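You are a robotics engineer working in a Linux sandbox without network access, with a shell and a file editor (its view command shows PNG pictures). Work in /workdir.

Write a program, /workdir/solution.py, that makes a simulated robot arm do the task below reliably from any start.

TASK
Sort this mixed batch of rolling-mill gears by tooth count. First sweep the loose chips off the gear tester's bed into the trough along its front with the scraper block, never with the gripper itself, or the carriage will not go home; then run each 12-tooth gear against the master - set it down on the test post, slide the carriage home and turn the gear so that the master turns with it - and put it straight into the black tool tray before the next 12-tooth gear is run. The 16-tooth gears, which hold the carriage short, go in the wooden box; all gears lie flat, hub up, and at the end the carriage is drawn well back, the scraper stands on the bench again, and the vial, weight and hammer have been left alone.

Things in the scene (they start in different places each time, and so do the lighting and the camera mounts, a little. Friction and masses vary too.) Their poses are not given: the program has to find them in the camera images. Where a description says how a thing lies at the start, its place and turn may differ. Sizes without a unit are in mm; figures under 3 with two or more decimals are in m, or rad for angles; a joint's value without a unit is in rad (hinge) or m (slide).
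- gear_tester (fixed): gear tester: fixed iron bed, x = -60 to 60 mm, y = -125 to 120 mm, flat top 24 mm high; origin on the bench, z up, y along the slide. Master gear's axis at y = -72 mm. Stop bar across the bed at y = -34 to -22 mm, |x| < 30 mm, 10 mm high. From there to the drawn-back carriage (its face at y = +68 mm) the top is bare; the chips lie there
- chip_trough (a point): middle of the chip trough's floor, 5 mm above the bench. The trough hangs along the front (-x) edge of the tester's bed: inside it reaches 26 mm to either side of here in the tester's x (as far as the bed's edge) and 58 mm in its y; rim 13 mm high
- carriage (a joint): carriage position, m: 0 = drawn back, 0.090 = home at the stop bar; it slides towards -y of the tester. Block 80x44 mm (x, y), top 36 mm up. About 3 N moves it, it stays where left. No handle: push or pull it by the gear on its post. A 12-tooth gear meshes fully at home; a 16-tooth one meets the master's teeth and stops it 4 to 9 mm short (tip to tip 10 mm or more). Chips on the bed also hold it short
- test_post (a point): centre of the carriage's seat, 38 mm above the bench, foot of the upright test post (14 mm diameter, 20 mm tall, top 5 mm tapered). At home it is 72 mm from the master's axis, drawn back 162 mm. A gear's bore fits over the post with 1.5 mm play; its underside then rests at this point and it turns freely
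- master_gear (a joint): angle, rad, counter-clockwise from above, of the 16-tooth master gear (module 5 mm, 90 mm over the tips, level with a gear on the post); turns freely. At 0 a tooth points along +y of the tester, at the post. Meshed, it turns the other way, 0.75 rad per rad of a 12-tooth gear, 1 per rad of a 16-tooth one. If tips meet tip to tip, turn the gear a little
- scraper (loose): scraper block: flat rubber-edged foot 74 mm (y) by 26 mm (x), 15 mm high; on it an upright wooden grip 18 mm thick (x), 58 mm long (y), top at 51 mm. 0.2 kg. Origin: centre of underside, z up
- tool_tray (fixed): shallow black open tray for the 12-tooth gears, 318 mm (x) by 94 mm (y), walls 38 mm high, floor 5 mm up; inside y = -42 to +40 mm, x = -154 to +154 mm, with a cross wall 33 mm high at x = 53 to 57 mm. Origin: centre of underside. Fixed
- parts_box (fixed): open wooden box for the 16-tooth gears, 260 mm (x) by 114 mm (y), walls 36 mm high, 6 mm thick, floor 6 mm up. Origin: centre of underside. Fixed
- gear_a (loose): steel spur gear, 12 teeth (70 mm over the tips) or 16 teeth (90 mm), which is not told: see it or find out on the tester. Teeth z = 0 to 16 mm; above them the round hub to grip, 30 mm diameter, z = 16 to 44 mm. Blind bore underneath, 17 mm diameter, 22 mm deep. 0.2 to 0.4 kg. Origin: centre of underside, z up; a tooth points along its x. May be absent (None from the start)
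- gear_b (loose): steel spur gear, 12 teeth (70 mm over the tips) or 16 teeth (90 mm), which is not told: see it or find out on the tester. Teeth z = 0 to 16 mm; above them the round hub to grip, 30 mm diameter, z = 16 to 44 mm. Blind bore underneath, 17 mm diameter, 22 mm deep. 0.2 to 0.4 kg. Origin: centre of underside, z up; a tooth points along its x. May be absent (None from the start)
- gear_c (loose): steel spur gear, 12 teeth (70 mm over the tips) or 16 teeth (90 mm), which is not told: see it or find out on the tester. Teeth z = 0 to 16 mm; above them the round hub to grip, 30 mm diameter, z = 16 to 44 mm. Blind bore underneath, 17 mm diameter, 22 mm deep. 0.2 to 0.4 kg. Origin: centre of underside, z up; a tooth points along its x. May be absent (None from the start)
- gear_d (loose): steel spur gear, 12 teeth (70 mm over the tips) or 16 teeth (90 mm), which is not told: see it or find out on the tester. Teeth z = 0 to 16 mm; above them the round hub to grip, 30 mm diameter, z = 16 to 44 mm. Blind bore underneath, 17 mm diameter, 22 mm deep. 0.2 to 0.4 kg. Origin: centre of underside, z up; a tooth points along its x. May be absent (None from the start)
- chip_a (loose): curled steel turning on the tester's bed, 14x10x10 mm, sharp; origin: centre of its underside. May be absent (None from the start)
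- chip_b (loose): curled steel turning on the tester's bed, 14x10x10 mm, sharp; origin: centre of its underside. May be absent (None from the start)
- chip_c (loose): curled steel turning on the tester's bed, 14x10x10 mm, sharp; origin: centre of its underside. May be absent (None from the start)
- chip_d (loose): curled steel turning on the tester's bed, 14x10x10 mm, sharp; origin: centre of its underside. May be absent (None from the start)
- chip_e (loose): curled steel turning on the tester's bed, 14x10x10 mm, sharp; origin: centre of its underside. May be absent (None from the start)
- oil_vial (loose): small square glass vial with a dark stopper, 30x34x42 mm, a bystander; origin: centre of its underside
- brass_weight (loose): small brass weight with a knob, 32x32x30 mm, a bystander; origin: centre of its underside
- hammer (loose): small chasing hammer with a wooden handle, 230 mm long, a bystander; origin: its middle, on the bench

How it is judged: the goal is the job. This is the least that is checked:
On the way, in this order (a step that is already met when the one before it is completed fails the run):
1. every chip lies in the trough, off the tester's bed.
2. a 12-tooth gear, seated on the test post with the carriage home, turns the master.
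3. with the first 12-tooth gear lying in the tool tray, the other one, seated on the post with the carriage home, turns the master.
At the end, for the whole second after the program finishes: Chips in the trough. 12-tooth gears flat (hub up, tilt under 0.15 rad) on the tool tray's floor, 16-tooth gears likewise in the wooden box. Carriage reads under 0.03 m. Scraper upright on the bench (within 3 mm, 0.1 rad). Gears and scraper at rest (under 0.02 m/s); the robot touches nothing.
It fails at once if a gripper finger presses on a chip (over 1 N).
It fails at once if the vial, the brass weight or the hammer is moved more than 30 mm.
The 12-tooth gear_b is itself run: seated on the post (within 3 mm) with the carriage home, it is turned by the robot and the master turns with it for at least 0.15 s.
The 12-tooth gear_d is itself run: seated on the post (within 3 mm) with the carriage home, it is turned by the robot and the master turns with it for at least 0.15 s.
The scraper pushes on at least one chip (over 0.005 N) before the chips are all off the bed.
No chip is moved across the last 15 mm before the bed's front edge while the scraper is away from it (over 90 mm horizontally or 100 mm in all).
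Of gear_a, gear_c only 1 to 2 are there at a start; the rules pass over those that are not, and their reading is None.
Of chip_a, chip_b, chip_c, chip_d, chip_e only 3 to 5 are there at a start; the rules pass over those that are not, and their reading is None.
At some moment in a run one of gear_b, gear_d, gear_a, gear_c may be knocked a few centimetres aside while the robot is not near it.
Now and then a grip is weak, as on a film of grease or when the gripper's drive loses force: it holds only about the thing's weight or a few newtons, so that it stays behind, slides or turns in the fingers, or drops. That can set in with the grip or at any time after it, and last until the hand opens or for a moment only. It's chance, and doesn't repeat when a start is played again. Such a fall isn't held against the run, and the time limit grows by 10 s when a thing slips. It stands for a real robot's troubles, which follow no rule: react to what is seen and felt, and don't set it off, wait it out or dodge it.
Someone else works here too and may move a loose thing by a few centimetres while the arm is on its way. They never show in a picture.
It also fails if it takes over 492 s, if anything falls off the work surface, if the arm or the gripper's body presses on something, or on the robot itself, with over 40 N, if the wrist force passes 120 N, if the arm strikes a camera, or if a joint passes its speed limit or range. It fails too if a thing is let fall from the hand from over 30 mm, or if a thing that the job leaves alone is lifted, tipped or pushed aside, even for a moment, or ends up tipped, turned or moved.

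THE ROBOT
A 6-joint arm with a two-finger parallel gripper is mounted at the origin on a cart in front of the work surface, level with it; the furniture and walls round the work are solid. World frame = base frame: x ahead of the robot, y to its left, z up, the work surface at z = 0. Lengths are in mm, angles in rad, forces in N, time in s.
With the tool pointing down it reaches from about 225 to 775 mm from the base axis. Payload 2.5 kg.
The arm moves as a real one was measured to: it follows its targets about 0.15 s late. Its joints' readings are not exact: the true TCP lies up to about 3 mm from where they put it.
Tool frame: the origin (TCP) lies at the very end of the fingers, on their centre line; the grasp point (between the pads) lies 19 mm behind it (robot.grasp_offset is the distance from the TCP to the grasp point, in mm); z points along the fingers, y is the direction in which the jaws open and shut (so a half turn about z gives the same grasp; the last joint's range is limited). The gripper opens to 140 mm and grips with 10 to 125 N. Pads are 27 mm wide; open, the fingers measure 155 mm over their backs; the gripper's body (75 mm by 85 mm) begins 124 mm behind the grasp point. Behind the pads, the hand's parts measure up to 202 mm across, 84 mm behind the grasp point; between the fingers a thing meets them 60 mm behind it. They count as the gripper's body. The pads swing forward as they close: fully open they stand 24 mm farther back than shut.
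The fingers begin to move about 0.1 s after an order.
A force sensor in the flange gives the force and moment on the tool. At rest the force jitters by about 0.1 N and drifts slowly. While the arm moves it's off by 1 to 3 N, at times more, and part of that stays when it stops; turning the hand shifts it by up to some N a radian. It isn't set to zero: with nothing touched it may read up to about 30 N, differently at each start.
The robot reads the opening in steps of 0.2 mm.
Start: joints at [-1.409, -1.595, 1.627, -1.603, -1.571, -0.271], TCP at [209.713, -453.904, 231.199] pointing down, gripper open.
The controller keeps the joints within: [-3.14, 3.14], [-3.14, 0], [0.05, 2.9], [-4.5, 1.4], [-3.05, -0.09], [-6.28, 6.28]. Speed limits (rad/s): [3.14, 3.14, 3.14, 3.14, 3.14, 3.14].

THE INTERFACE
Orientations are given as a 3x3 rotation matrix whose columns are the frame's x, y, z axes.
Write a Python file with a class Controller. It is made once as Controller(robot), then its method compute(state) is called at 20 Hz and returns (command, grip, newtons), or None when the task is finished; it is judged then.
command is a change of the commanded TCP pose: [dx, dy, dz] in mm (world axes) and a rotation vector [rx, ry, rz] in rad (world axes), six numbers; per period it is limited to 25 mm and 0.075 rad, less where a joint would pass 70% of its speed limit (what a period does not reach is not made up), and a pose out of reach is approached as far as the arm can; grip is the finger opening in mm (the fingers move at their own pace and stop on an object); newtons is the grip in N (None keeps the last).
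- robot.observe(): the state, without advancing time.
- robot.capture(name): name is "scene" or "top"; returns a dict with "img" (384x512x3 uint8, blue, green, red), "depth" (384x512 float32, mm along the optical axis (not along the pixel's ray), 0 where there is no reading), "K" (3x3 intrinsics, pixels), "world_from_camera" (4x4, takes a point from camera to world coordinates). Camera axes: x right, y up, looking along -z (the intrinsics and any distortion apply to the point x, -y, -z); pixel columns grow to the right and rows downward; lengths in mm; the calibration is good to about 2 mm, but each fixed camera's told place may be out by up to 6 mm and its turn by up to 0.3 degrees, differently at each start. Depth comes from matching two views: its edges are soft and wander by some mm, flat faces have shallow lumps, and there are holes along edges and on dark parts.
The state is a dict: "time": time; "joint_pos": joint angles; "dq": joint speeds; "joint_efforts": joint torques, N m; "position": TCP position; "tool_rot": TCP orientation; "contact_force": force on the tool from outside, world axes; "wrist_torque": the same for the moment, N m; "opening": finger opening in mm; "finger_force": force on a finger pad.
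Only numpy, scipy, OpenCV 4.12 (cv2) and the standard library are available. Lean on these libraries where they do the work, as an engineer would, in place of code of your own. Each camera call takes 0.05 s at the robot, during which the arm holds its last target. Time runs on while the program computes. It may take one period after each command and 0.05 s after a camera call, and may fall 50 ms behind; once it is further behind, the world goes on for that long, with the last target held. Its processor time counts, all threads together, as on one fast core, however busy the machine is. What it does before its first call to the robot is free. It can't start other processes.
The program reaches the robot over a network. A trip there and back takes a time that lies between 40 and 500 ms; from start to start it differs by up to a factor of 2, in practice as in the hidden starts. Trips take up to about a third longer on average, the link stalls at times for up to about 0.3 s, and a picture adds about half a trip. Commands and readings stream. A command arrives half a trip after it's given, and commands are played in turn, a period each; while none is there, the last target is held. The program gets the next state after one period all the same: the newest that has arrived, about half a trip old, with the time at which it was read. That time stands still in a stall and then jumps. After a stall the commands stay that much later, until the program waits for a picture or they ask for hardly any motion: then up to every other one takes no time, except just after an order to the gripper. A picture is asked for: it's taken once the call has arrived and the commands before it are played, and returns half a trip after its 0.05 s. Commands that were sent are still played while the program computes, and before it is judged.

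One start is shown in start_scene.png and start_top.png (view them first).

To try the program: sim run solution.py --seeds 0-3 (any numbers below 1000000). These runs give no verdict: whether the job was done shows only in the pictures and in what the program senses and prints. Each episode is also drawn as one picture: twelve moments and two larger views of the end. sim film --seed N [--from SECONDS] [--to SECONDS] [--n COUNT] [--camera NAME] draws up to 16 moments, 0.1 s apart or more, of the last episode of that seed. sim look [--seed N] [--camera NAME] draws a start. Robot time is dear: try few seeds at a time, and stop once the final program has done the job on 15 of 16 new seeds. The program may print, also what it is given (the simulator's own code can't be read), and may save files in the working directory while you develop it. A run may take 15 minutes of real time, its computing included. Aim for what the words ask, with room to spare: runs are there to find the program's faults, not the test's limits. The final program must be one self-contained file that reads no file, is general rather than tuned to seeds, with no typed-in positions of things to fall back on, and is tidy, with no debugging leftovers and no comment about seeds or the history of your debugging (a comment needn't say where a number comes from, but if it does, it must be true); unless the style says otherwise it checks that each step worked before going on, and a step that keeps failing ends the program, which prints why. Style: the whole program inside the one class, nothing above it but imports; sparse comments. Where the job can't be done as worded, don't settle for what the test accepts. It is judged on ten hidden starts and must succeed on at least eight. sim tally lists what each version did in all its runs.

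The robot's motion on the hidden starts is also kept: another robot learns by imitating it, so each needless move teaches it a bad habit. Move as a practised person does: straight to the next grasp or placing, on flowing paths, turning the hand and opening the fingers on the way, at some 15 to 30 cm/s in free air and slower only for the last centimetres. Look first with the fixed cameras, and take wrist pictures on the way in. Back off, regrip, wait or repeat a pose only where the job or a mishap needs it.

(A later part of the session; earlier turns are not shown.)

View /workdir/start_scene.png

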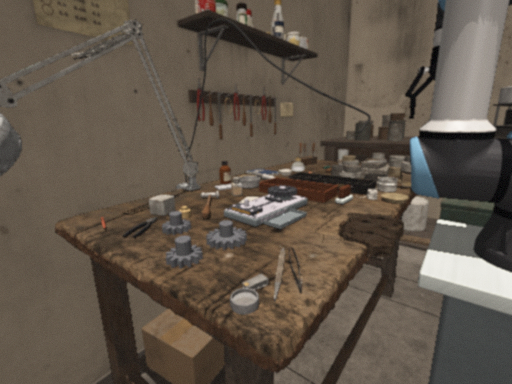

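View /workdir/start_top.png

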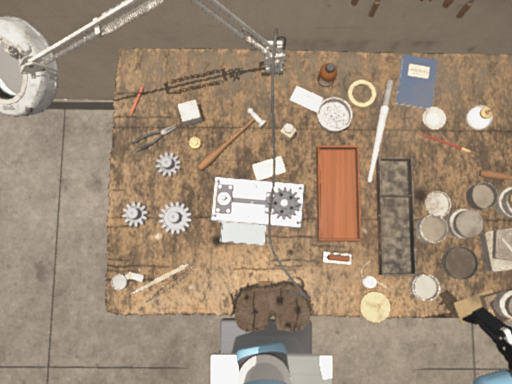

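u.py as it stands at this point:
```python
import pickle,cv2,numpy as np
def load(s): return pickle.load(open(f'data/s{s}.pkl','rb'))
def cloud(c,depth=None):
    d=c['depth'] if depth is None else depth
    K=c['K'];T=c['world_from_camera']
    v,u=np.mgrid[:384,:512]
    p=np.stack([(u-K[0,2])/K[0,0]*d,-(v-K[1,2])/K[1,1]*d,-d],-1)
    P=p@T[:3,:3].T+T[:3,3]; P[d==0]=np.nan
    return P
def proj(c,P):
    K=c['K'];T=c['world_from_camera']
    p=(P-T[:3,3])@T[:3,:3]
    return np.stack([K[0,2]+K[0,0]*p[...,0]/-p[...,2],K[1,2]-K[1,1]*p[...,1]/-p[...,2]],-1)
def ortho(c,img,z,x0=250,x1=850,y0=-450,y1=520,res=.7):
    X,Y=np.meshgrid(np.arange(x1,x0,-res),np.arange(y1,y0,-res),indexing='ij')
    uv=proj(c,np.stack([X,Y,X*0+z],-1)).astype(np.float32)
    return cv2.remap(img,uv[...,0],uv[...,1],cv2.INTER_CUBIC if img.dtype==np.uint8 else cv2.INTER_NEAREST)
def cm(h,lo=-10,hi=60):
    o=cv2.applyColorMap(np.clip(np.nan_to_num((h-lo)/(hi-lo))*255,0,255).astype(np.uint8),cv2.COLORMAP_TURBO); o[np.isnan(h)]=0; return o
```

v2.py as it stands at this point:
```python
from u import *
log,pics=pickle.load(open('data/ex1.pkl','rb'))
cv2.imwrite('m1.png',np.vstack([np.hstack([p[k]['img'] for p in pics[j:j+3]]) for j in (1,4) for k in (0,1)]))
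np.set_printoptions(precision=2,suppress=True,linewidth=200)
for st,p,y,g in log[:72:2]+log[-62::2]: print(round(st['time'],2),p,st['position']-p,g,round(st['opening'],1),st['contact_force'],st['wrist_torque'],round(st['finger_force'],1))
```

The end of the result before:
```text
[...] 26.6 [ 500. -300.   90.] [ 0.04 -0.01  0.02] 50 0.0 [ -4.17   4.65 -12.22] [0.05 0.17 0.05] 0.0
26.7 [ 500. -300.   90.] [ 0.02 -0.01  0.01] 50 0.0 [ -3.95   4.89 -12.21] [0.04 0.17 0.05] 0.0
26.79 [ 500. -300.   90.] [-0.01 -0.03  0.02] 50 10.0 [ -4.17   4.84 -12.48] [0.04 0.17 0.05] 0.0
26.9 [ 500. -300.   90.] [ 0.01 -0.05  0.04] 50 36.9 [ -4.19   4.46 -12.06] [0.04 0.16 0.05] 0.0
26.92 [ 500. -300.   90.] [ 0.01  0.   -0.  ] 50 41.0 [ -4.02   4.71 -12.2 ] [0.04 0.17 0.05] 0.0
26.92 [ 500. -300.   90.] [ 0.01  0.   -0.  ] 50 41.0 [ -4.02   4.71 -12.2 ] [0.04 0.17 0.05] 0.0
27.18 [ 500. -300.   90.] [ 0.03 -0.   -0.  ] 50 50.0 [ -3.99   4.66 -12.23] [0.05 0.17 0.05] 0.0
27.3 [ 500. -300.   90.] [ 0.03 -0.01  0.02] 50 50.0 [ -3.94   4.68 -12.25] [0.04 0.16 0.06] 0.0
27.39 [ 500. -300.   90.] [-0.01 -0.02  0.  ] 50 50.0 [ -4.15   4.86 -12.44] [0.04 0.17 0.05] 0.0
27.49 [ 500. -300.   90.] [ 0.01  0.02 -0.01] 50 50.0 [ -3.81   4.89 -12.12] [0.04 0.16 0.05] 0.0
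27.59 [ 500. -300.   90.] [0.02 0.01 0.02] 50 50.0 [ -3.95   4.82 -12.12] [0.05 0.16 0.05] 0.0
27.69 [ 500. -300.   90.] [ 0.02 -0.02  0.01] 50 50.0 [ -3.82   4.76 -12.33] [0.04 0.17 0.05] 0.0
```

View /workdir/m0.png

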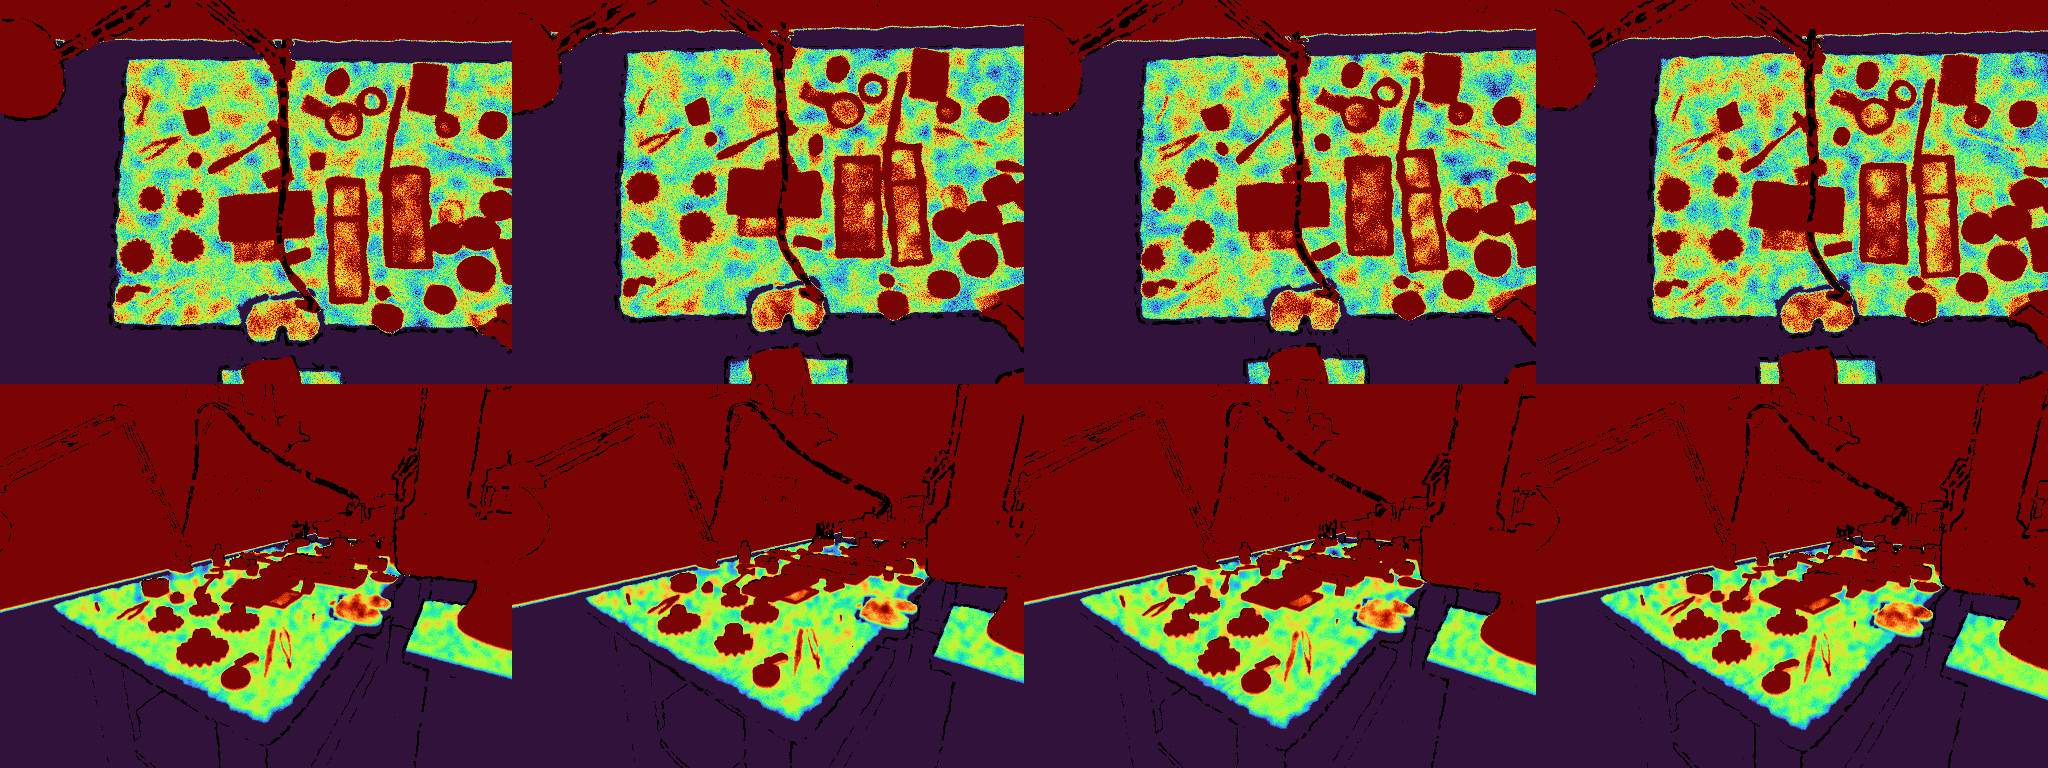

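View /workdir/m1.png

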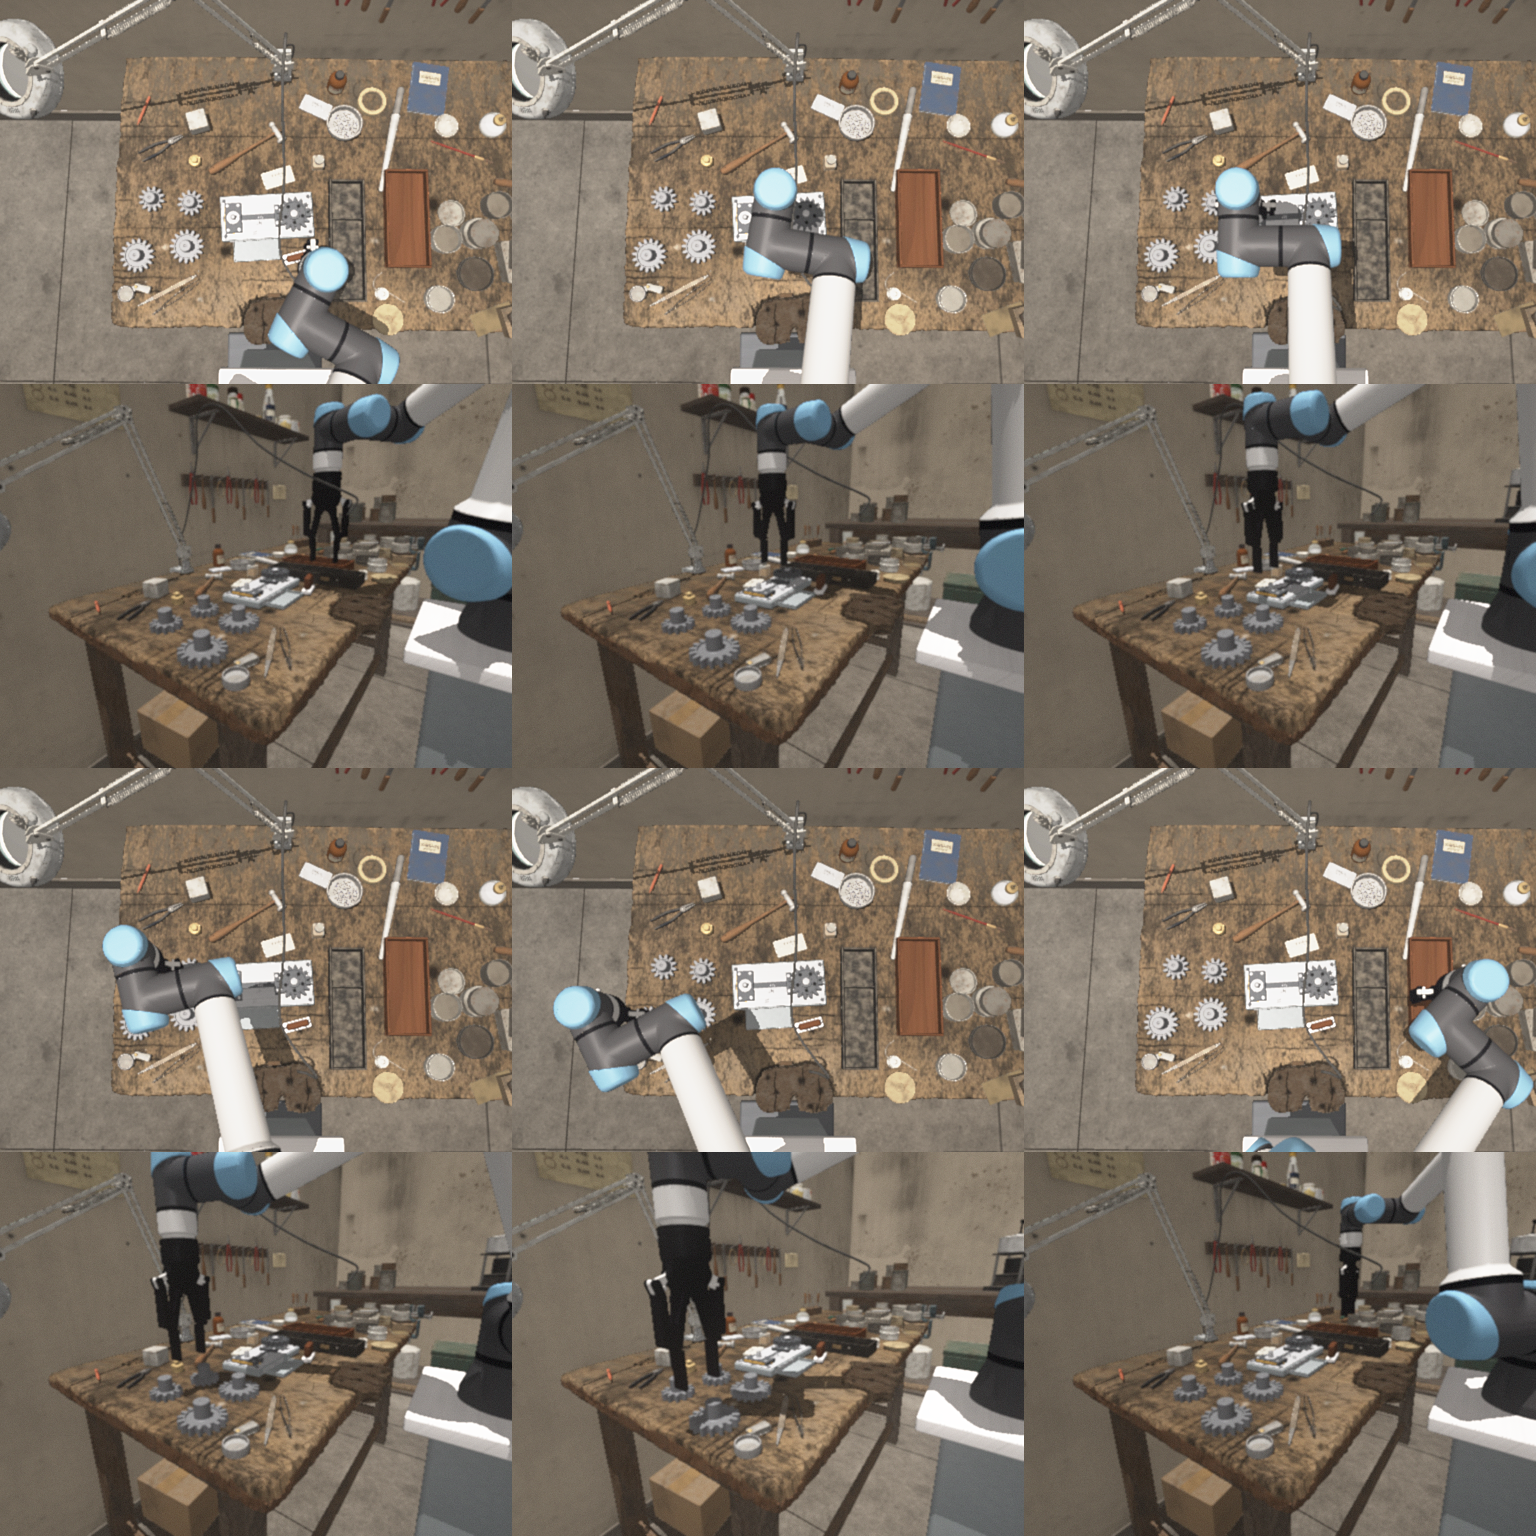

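```bash
cd /workdir; cat > v2.py <<'E'
from u import *
from scipy.spatial.transform import Rotation as Ro
from scipy.optimize import least_squares
from scipy import ndimage as ni
np.set_printoptions(precision=2,suppress=True,linewidth=200)
log,pics=pickle.load(open('data/ex1.pkl','rb'))
def level(c):
    Q=cloud(c).reshape(-1,3);Q=Q[(np.abs(Q[:,2])<15)&(Q[:,0]>280)&(Q[:,0]<950)&(Q[:,1]<420)&(Q[:,1]>-600)]
    A=np.c_[Q[:,:2],np.ones(len(Q))];m=np.ones(len(Q),bool)
    for t in [8,5,4,4,4,4,4]:
        k=np.linalg.lstsq(A[m],Q[m,2],rcond=None)[0];r=Q[:,2]-A@k;m=np.abs(r)<t
    T=c['world_from_camera'].copy()
    T[:3,:3]=Ro.from_rotvec([-k[1],k[0],0]).as_matrix()@T[:3,:3]; T[2,3]-=k@[T[0,3],T[1,3],1]
    return T
T=level(pics[0][0]); ims=[]
for c,sc,st in pics[1:]:
    c=dict(c,world_from_camera=T); p=st['position']
    P=cloud(c)
    for H in [400,410,420]:
        x0,y0=p[:2]
        o=ortho(c,c['img'],p[2]+H,x0-60,x0+60,y0-60,y0+60,.5)
        b=o[...,0].astype(float)-o[...,2]
        a=np.linspace(0,2*np.pi,72,endpoint=False); r=np.arange(20,55,.25)
        s=ni.map_coordinates(b,[120-2*np.outer(np.cos(a),r),120-2*np.outer(np.sin(a),r)],order=1)
        g=ni.gaussian_filter1d(s,3,axis=1,order=1); e=r[g.argmin(1)]
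        xy=np.c_[e*np.cos(a),e*np.sin(a)]
        f=least_squares(lambda q:np.hypot(*(xy-q[:2]).T)-q[2],[0,0,38],loss='cauchy',f_scale=.5)
        print(p,H,f.x,np.median(abs(f.fun)).round(2))
    m=np.hypot(P[...,0]-p[0],P[...,1]-p[1])<20
    print('  top',np.median(P[m][:,2])-p[2])
    ims.append(np.vstack([o,cm(ortho(c,P[...,2].astype(np.float32),p[2]+H,x0-60,x0+60,y0-60,y0+60,.5)-p[2],400,450)]))
cv2.imwrite('m0.png',np.hstack(ims))
E
python3 v2.py
```

View /workdir/m0.png

```text
[400.   -59.98  89.99] 400 [ 3.47  5.61 37.63] 0.33
[400.   -59.98  89.99] 410 [ 3.34  6.82 37.23] 0.29
[400.   -59.98  89.99] 420 [ 3.22  8.09 36.79] 0.3
  top 399.2364284082862
[540.02  49.98  90.03] 400 [ 0.42  1.87 37.67] 0.37
[540.02  49.98  90.03] 410 [-1.3   1.86 37.21] 0.38
[540.02  49.98  90.03] 420 [-3.04  1.92 36.75] 0.41
  top 398.8103141630385
[540.02 140.    90.03] 400 [ 1.   -1.1  37.87] 0.46
[540.02 140.    90.03] 410 [-0.74 -2.03 37.38] 0.42
[540.02 140.    90.03] 420 [-2.43 -3.08 36.95] 0.42
  top 399.20879511348284
[560.03 300.    80.02] 400 [ 1.79 -4.48 38.25] 0.53
[560.03 300.    80.02] 410 [-0.21 -7.17 37.77] 0.45
[560.03 300.    80.02] 420 [-2.14 -9.96 37.35] 0.46
  top 400.2749052984921
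[450.01 399.99  80.02] 400 [ 5.34 -6.7  39.  ] 0.75
[450.01 399.99  80.02] 410 [  4.57 -10.48  38.46] 0.74
[450.01 399.99  80.02] 420 [  2.66 -13.06  36.99] 0.5
  top 399.9104977263851
[ 500.04 -300.02   90.03] 400 [ 2.18 10.5  38.88] 0.65
[ 500.04 -300.02   90.03] 410 [ 0.88 14.56 38.5 ] 0.57
[ 500.04 -300.02   90.03] 420 [-1.91 16.92 37.29] 0.58
  top 399.41914802293917
[ 499.99 -300.02   89.99] 400 [ 2.01 10.38 38.76] 0.66
[ 499.99 -300.02   89.99] 410 [ 0.7  14.47 38.43] 0.62
[ 499.99 -300.02   89.99] 420 [-1.95 16.88 37.37] 0.48
  top 398.84179650245335
```

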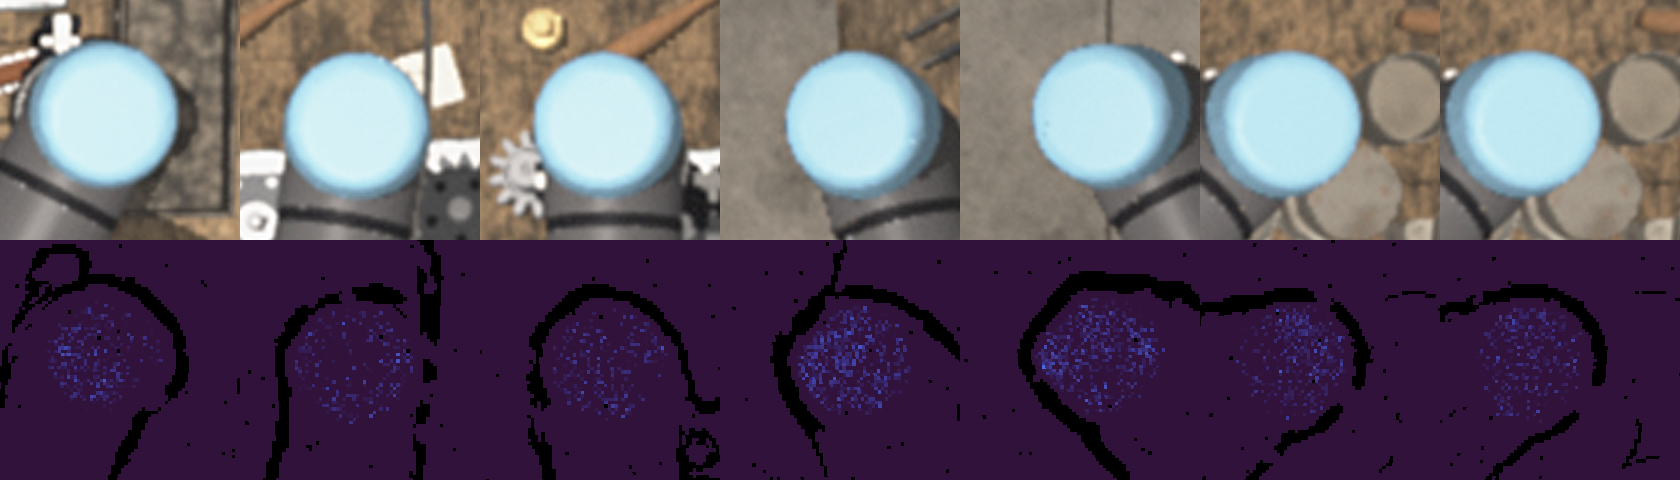

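```bash
cd /workdir; cat > per.py <<'E'
import cv2
import numpy as np
from scipy import ndimage, optimize
from scipy.spatial.transform import Rotation


class Controller:
    CELL = 3.0
    AREA = (200.0, -600.0, 850.0, 600.0)
    # Models: slabs (x0, x1, y0, y1, top) and discs (x, y, radius, top), drawn in turn.
    TESTER = [(-60, 60, -125, 120, 24), (-112, -60, -35, 81, 6), (-40, 40, 68, 112, 36), (0, -72, 42, 54)]
    TRAY = [(-159, 159, -47, 47, 38), (-154, 154, -42, 40, 5), (53, 57, -42, 40, 33)]
    BOX = [(-130, 130, -57, 57, 36), (-124, 124, -51, 51, 6)]
    SCRAPER = [(-13, 13, -37, 37, 15), (-9, 9, -29, 29, 51)]
    GEAR = [(0, 0, 36, 16), (0, 0, 15, 44)]

    @staticmethod
    def rot(a):
        return np.array([[np.cos(a), -np.sin(a)], [np.sin(a), np.cos(a)]])

    @staticmethod
    def wrap(a, period=2 * np.pi):
        return (a + period / 2) % period - period / 2

    def at(self, pose, local):
        return pose[:2] + np.asarray(local, float) @ self.rot(pose[2]).T

    @staticmethod
    def cloud(view):
        K, T = view["K"], view["world_from_camera"]
        v, u = np.nonzero(view["depth"])
        d = view["depth"][v, u]
        rays = np.c_[(u - K[0, 2]) / K[0, 0] * d, (K[1, 2] - v) / K[1, 1] * d, -d]
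        return rays @ T[:3, :3].T + T[:3, 3]

    def inside(self, pts):
        return (pts[:, :2] > self.AREA[:2]).all(1) & (pts[:, :2] < self.AREA[2:]).all(1)

    def levelled(self, view):
        """The camera pose that puts the bench at z = 0."""
        pts = self.cloud(view)[::3]
        pts = pts[(np.abs(pts[:, 2]) < 15) & (pts[:, 0] > 200) & (np.hypot(pts[:, 0], pts[:, 1]) < 1100)]
        A = np.c_[pts[:, :2], np.ones(len(pts))]
        keep = np.ones(len(pts), bool)
        for band in (8, 6, 5, 4, 4, 4, 4):
            k = np.linalg.lstsq(A[keep], pts[keep, 2], rcond=None)[0]
            keep = np.abs(pts[:, 2] - A @ k) < band
        T = view["world_from_camera"].copy()
        T[:3, :3] = Rotation.from_rotvec([-k[1], k[0], 0]).as_matrix() @ T[:3, :3]
        T[2, 3] -= k @ [T[0, 3], T[1, 3], 1]
        return T

    @staticmethod
    def sample(view, image, xy, z):
        """Image values at world points."""
        K, T = view["K"], view["world_from_camera"]
        p = (np.stack([xy[..., 0], xy[..., 1], xy[..., 0] * 0 + z], -1) - T[:3, 3]) @ T[:3, :3]
        pixels = [K[1, 2] + K[1, 1] * p[..., 1] / p[..., 2], K[0, 2] - K[0, 0] * p[..., 0] / p[..., 2]]
        return ndimage.map_coordinates(image, pixels, output=float, order=1, mode="nearest")

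    def relief(self, view):
        """Height map of the bench, and where it was really seen."""
        pts = self.cloud(view)
        pts = pts[self.inside(pts) & (pts[:, 2] < 115)]
        shape = tuple((np.subtract(self.AREA[2:], self.AREA[:2]) / self.CELL).astype(int) + 2)
        cells = np.ravel_multi_index(np.rint((pts[:, :2] - self.AREA[:2]) / self.CELL).astype(int).T, shape)
        count, total = (np.bincount(cells, w, shape[0] * shape[1]).reshape(shape).astype(np.float32)
                        for w in (None, np.maximum(pts[:, 2], -2)))
        blur = lambda a: cv2.GaussianBlur(a, (0, 0), 0.7) + 0.01 * cv2.GaussianBlur(a, (0, 0), 3)
        weight = blur(count)
        return blur(total) / (weight + 1e-6), weight > 0.15

    def lookup(self, grid, xy):
        index = np.moveaxis((xy - self.AREA[:2]) / self.CELL, -1, 0)
        return ndimage.map_coordinates(grid, index, output=float, order=1)

    @staticmethod
    def render(model, x, y, margin):
        """Heights of a model with soft edges, and its footprint grown by a margin."""
        height, near = np.zeros(x.shape), np.zeros(x.shape, bool)
        soft = lambda d: 0.5 + 0.5 * np.tanh(d / 4)
        for part in model:
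            if len(part) == 4:
                depth = part[2] - np.hypot(x - part[0], y - part[1])
                cover = soft(depth)
            else:
                sides = np.array([x - part[0], part[1] - x, y - part[2], part[3] - y])
                depth, cover = sides.min(0), (soft(sides[0]) + soft(sides[1]) - 1) * (soft(sides[2]) + soft(sides[3]) - 1)
            height += cover * (part[-1] - height)
            near |= depth > -margin
        return height.astype(np.float32), near

    def locate(self, heights, model, step, angles, around=None):
        """Best match of a model in the height map: (x, y, yaw) and its correlation."""
        cell = self.CELL * step
        coarse = cv2.blur(heights, (step, step))[::step, ::step]
        n = int((np.abs([p[:-1] for p in model]).max() + 20) / cell)
        pad = cv2.copyMakeBorder(coarse, n, n, n, n, cv2.BORDER_CONSTANT, value=0)
        local = np.moveaxis(np.mgrid[-n:n + 1, -n:n + 1] * cell, 0, -1)
        world = np.moveaxis(np.indices(coarse.shape) * cell, 0, -1) + self.AREA[:2]
        far = 0 if around is None else 1e9 * (np.linalg.norm(world - around, axis=-1) > 150)
        found = []
        for a in angles:
            shape, near = self.render(model, *np.moveaxis(local @ self.rot(a), -1, 0), 12)
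            cost = cv2.matchTemplate(pad, shape, cv2.TM_SQDIFF, mask=near.astype(np.float32)) / near.sum() + far
            i = np.unravel_index(cost.argmin(), cost.shape)
            found.append((cost[i], *world[i], a))
        local = np.mgrid[-180:181:3, -180:181:3].reshape(2, -1).T.astype(float)
        shape, near = self.render(model, *local.T, 12)
        shape, local = shape[near], local[near]
        misfit = lambda q: self.lookup(heights, self.at(q, local)) - q[3] * shape - q[4]
        _, x, y, a = min(found)
        fits = [optimize.least_squares(misfit, [x, y, b, 1, 0], x_scale=[1, 1, 0.01, 0.05, 1], loss="soft_l1",
                                       f_scale=4, max_nfev=15) for b in (a, a + np.pi)]
        pose = min(fits, key=lambda f: f.cost).x[:3]
        return pose, np.corrcoef(self.lookup(heights, self.at(pose, local)), shape)[0, 1]

    @staticmethod
    def circle(radius, z, sign=1):
        """Outline points: x, y, z, outward normal, and +1 where the inside is the brighter."""
        a = np.linspace(0, 2 * np.pi, 48, endpoint=False)
        return np.c_[radius * np.cos(a), radius * np.sin(a), a * 0 + z, np.cos(a), np.sin(a), a * 0 + sign]

    @staticmethod
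    def rectangle(x0, x1, y0, y1, z, sign=1):
        xs, ys = (np.linspace(a + 4, b - 4, int((b - a) / 3)) for a, b in ((x0, x1), (y0, y1)))
        return np.array([(x, y, z, 0, n, sign) for x in xs for y, n in ((y0, -1), (y1, 1))]
                        + [(x, y, z, n, 0, sign) for y in ys for x, n in ((x0, -1), (x1, 1))], float)

    def snap(self, view, image, pose, outline, reach=6.0):
        """Pull an outline onto the image's edges: the pose, and the share of it that found an edge."""
        pose = np.array(pose, float)
        for span in (reach, reach, 3.0):
            xy, normal = self.at(pose, outline[:, :2]), outline[:, 3:5] @ self.rot(pose[2]).T
            steps = np.arange(-span - 3, span + 3.01, 0.25)
            profile = self.sample(view, image, xy[:, None] + normal[:, None] * steps[:, None], outline[:, 2:3])
            slope = -outline[:, 5:] * ndimage.gaussian_filter1d(profile, 4, axis=1, order=1)[:, 12:-12]
            gap, weight = steps[12:-12][slope.argmax(1)], np.clip(slope.max(1), 0, 2) / 2
            arm = outline[:, 0] * outline[:, 4] - outline[:, 1] * outline[:, 3]
            A = np.c_[normal, arm / 50, outline[:, 5]]
            fit = optimize.least_squares(lambda q: weight * (A @ q - gap), np.zeros(4), lambda q: weight[:, None] * A,
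                                         loss="cauchy", f_scale=0.7)
            pose += fit.x[:3] * [1, 1, (np.abs(arm).max() > 1) / 50]
        self.dbg = fit.x[3]
        return pose, np.mean((np.abs(fit.fun) < 1.2) & (weight > 0.5))

    def harmonic(self, view, centres, z, count, radii):
        """Complex amplitude of a pattern repeated count times round each centre."""
        a = np.linspace(0, 2 * np.pi, 96, endpoint=False)
        ring = np.multiply.outer(radii, np.c_[np.cos(a), np.sin(a)])
        values = self.sample(view, view["img"][..., 0], np.reshape(centres, (-1, 1, 1, 2)) + ring, z).mean(1)
        return values @ np.exp(1j * count * a) / values.sum(1)

    def teeth(self, view, xy, z, count, reach=6):
        """Centre, tooth angle and contrast of a ring of teeth whose top is at z."""
        radii = 2.5 * count + np.array([-3.0, -0.5, 2.0])
        for step in (reach / 4, 0.5, 0.15):
            centres = xy + step * np.mgrid[-4:5, -4:5].reshape(2, -1).T
            amplitude = self.harmonic(view, centres, z, count, radii)
            best = np.abs(amplitude).argmax()
            xy = centres[best]
        return xy, np.angle(amplitude[best]) / count, abs(amplitude[best])

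    def gears(self, view):
        heights, seen = self.relief(view)
        x, y = np.mgrid[-10:11, -10:11] * self.CELL
        disc = (np.hypot(x, y) < 29).astype(np.float32)
        shape = self.render(self.GEAR, x, y, 0)[0]
        shape = (shape - shape[disc > 0].mean()) * disc
        rise = cv2.filter2D(heights, -1, shape / (shape ** 2).sum())
        peaks = np.argwhere((rise > 0.55) & seen & (rise == ndimage.maximum_filter(rise, 13)))
        found = []
        for xy in peaks * self.CELL + self.AREA[:2]:
            base = np.median(self.lookup(heights, xy + self.circle(6, 0)[:, :2])) - 44
            rim = np.median(self.lookup(heights, xy + self.circle(24, 0)[:, :2])) - 16
            z = 0 if abs(base)<6 else base
            fits = {n: self.teeth(view, xy, z + 16, n) for n in (12, 16)}
            n = max(fits, key=lambda k: fits[k][2])
            found.append(dict(xy=fits[n][0], n=n, phase=fits[n][1], c=fits[n][2], c2=fits[28-n][2], base=base, rim=rim, d=fits[n][0]-xy, rise=self.lookup(rise,xy[None])[0]))
        return found
E
cat > t1.py <<'E'
from u import *
import time,per
np.set_printoptions(precision=2,suppress=True,linewidth=200)
C=per.Controller(); ims=[]
for s in range(12):
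    d=load(s); v=d['top'][0]; t0=time.process_time()
    v['world_from_camera']=C.levelled(v); H,seen=C.relief(v)
    sc=d['scene'][0]; sc['world_from_camera']=C.levelled(sc)
    t1=time.process_time()
    R={k:C.locate(H,getattr(C,k),st,np.arange(0,rng,da)) for k,st,rng,da in [('TESTER',4,6.28,.2),('TRAY',2,3.14,.07),('BOX',2,3.14,.07),('SCRAPER',2,3.14,.26)]}
    t2=time.process_time()
    G=C.gears(v); t3=time.process_time()
    print('---',s,round(t1-t0,2),round(t2-t1,2),round(t3-t2,2),{k:(p,round(c,2)) for k,(p,c) in R.items()})
    B=v['img'][...,0]
    bed,q=C.snap(v,B,R['TESTER'][0],C.rectangle(-60,60,-125,120,24)); b0=C.dbg
    seat,q2=C.snap(v,B,np.r_[C.at(bed,[0,90]),0],C.circle(17,38),4); b1=C.dbg
    cap,q3=C.snap(v,B,np.r_[C.at(bed,[0,-72]),0],C.circle(9,56),4); b2=C.dbg
    m=C.teeth(v,C.at(bed,[0,-72]),54,16,3)
    loc=lambda p:(p[:2]-bed[:2])@C.rot(bed[2])
    print(' bed',(bed-R['TESTER'][0])*[1,1,57],round(q,2),round(b0,1),'seat',loc(seat),round(q2,2),round(b1,1),'cap',loc(cap),round(q3,2),round(b2,1),'teeth',loc(m[0]),round(m[2],2), 'h5',abs(C.harmonic(v,C.at(bed,[0,-72]),54,5,np.array([21,23,25.]))))
    sp,q=C.snap(v,B,R['SCRAPER'][0],np.r_[C.rectangle(-9,9,-29,29,51,-1),C.rectangle(-13,13,-37,37,15)],5)
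    print(' scr',(sp-R['SCRAPER'][0])*[1,1,57],round(q,2))
    for g in G:
        ss=C.teeth(sc,g['xy'],16,g['n'],14)
        print('  ',{k:np.round(x,2).tolist() for k,x in g.items()}, '| scene',ss[0]-g['xy'],round(np.degrees(C.wrap(ss[1]-g['phase'],2*np.pi/g['n'])),1),round(ss[2],2))
    im=cv2.resize(v['img'],None,fx=4,fy=4,interpolation=cv2.INTER_CUBIC)
    def dr(pose,o,col):
        for p in proj(v,np.c_[C.at(pose,o[:,:2]),o[:,2]]): cv2.circle(im,tuple(np.rint(p*4+1.5).astype(int)),1,col,-1)
    dr(bed,C.rectangle(-60,60,-125,120,24),(0,0,255));dr(seat,C.circle(17,38),(0,0,255));dr(sp,C.rectangle(-9,9,-29,29,51),(0,255,0));dr(sp,C.rectangle(-13,13,-37,37,15),(255,0,0))
    dr(R['TRAY'][0],C.rectangle(-156,156,-44.5,43.5,38),(0,255,0));dr(R['TRAY'][0],C.rectangle(53,57,-42,40,33),(0,255,0));dr(R['BOX'][0],C.rectangle(-127,127,-54,54,36),(0,255,0))
    ims.append(im[560:1240,820:1760])
cv2.imwrite('m0.png',np.vstack([np.hstack(ims[i:i+2]) for i in (0,2,4)]))
E
python3 t1.py
```

View /workdir/m0.png

```text
Traceback (most recent call last):
  File "/workdir/t1.py", line 10, in <module>
    R={k:C.locate(H,getattr(C,k),st,np.arange(0,rng,da)) for k,st,rng,da in [('TESTER',4,6.28,.2),('TRAY',2,3.14,.07),('BOX',2,3.14,.07),('SCRAPER',2,3.14,.26)]}
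         ~~~~~~~~^^^^^^^^^^^^^^^^^^^^^^^^^^^^^^^^^^^^^^^
  File "/workdir/per.py", line 97, in locate
    n = int((np.abs([p[:-1] for p in model]).max() + 20) / cell)
             ~~~~~~^^^^^^^^^^^^^^^^^^^^^^^^^
ValueError: setting an array element with a sequence. The requested array has an inhomogeneous shape after 1 dimensions. The detected shape was (4,) + inhomogeneous part.
```

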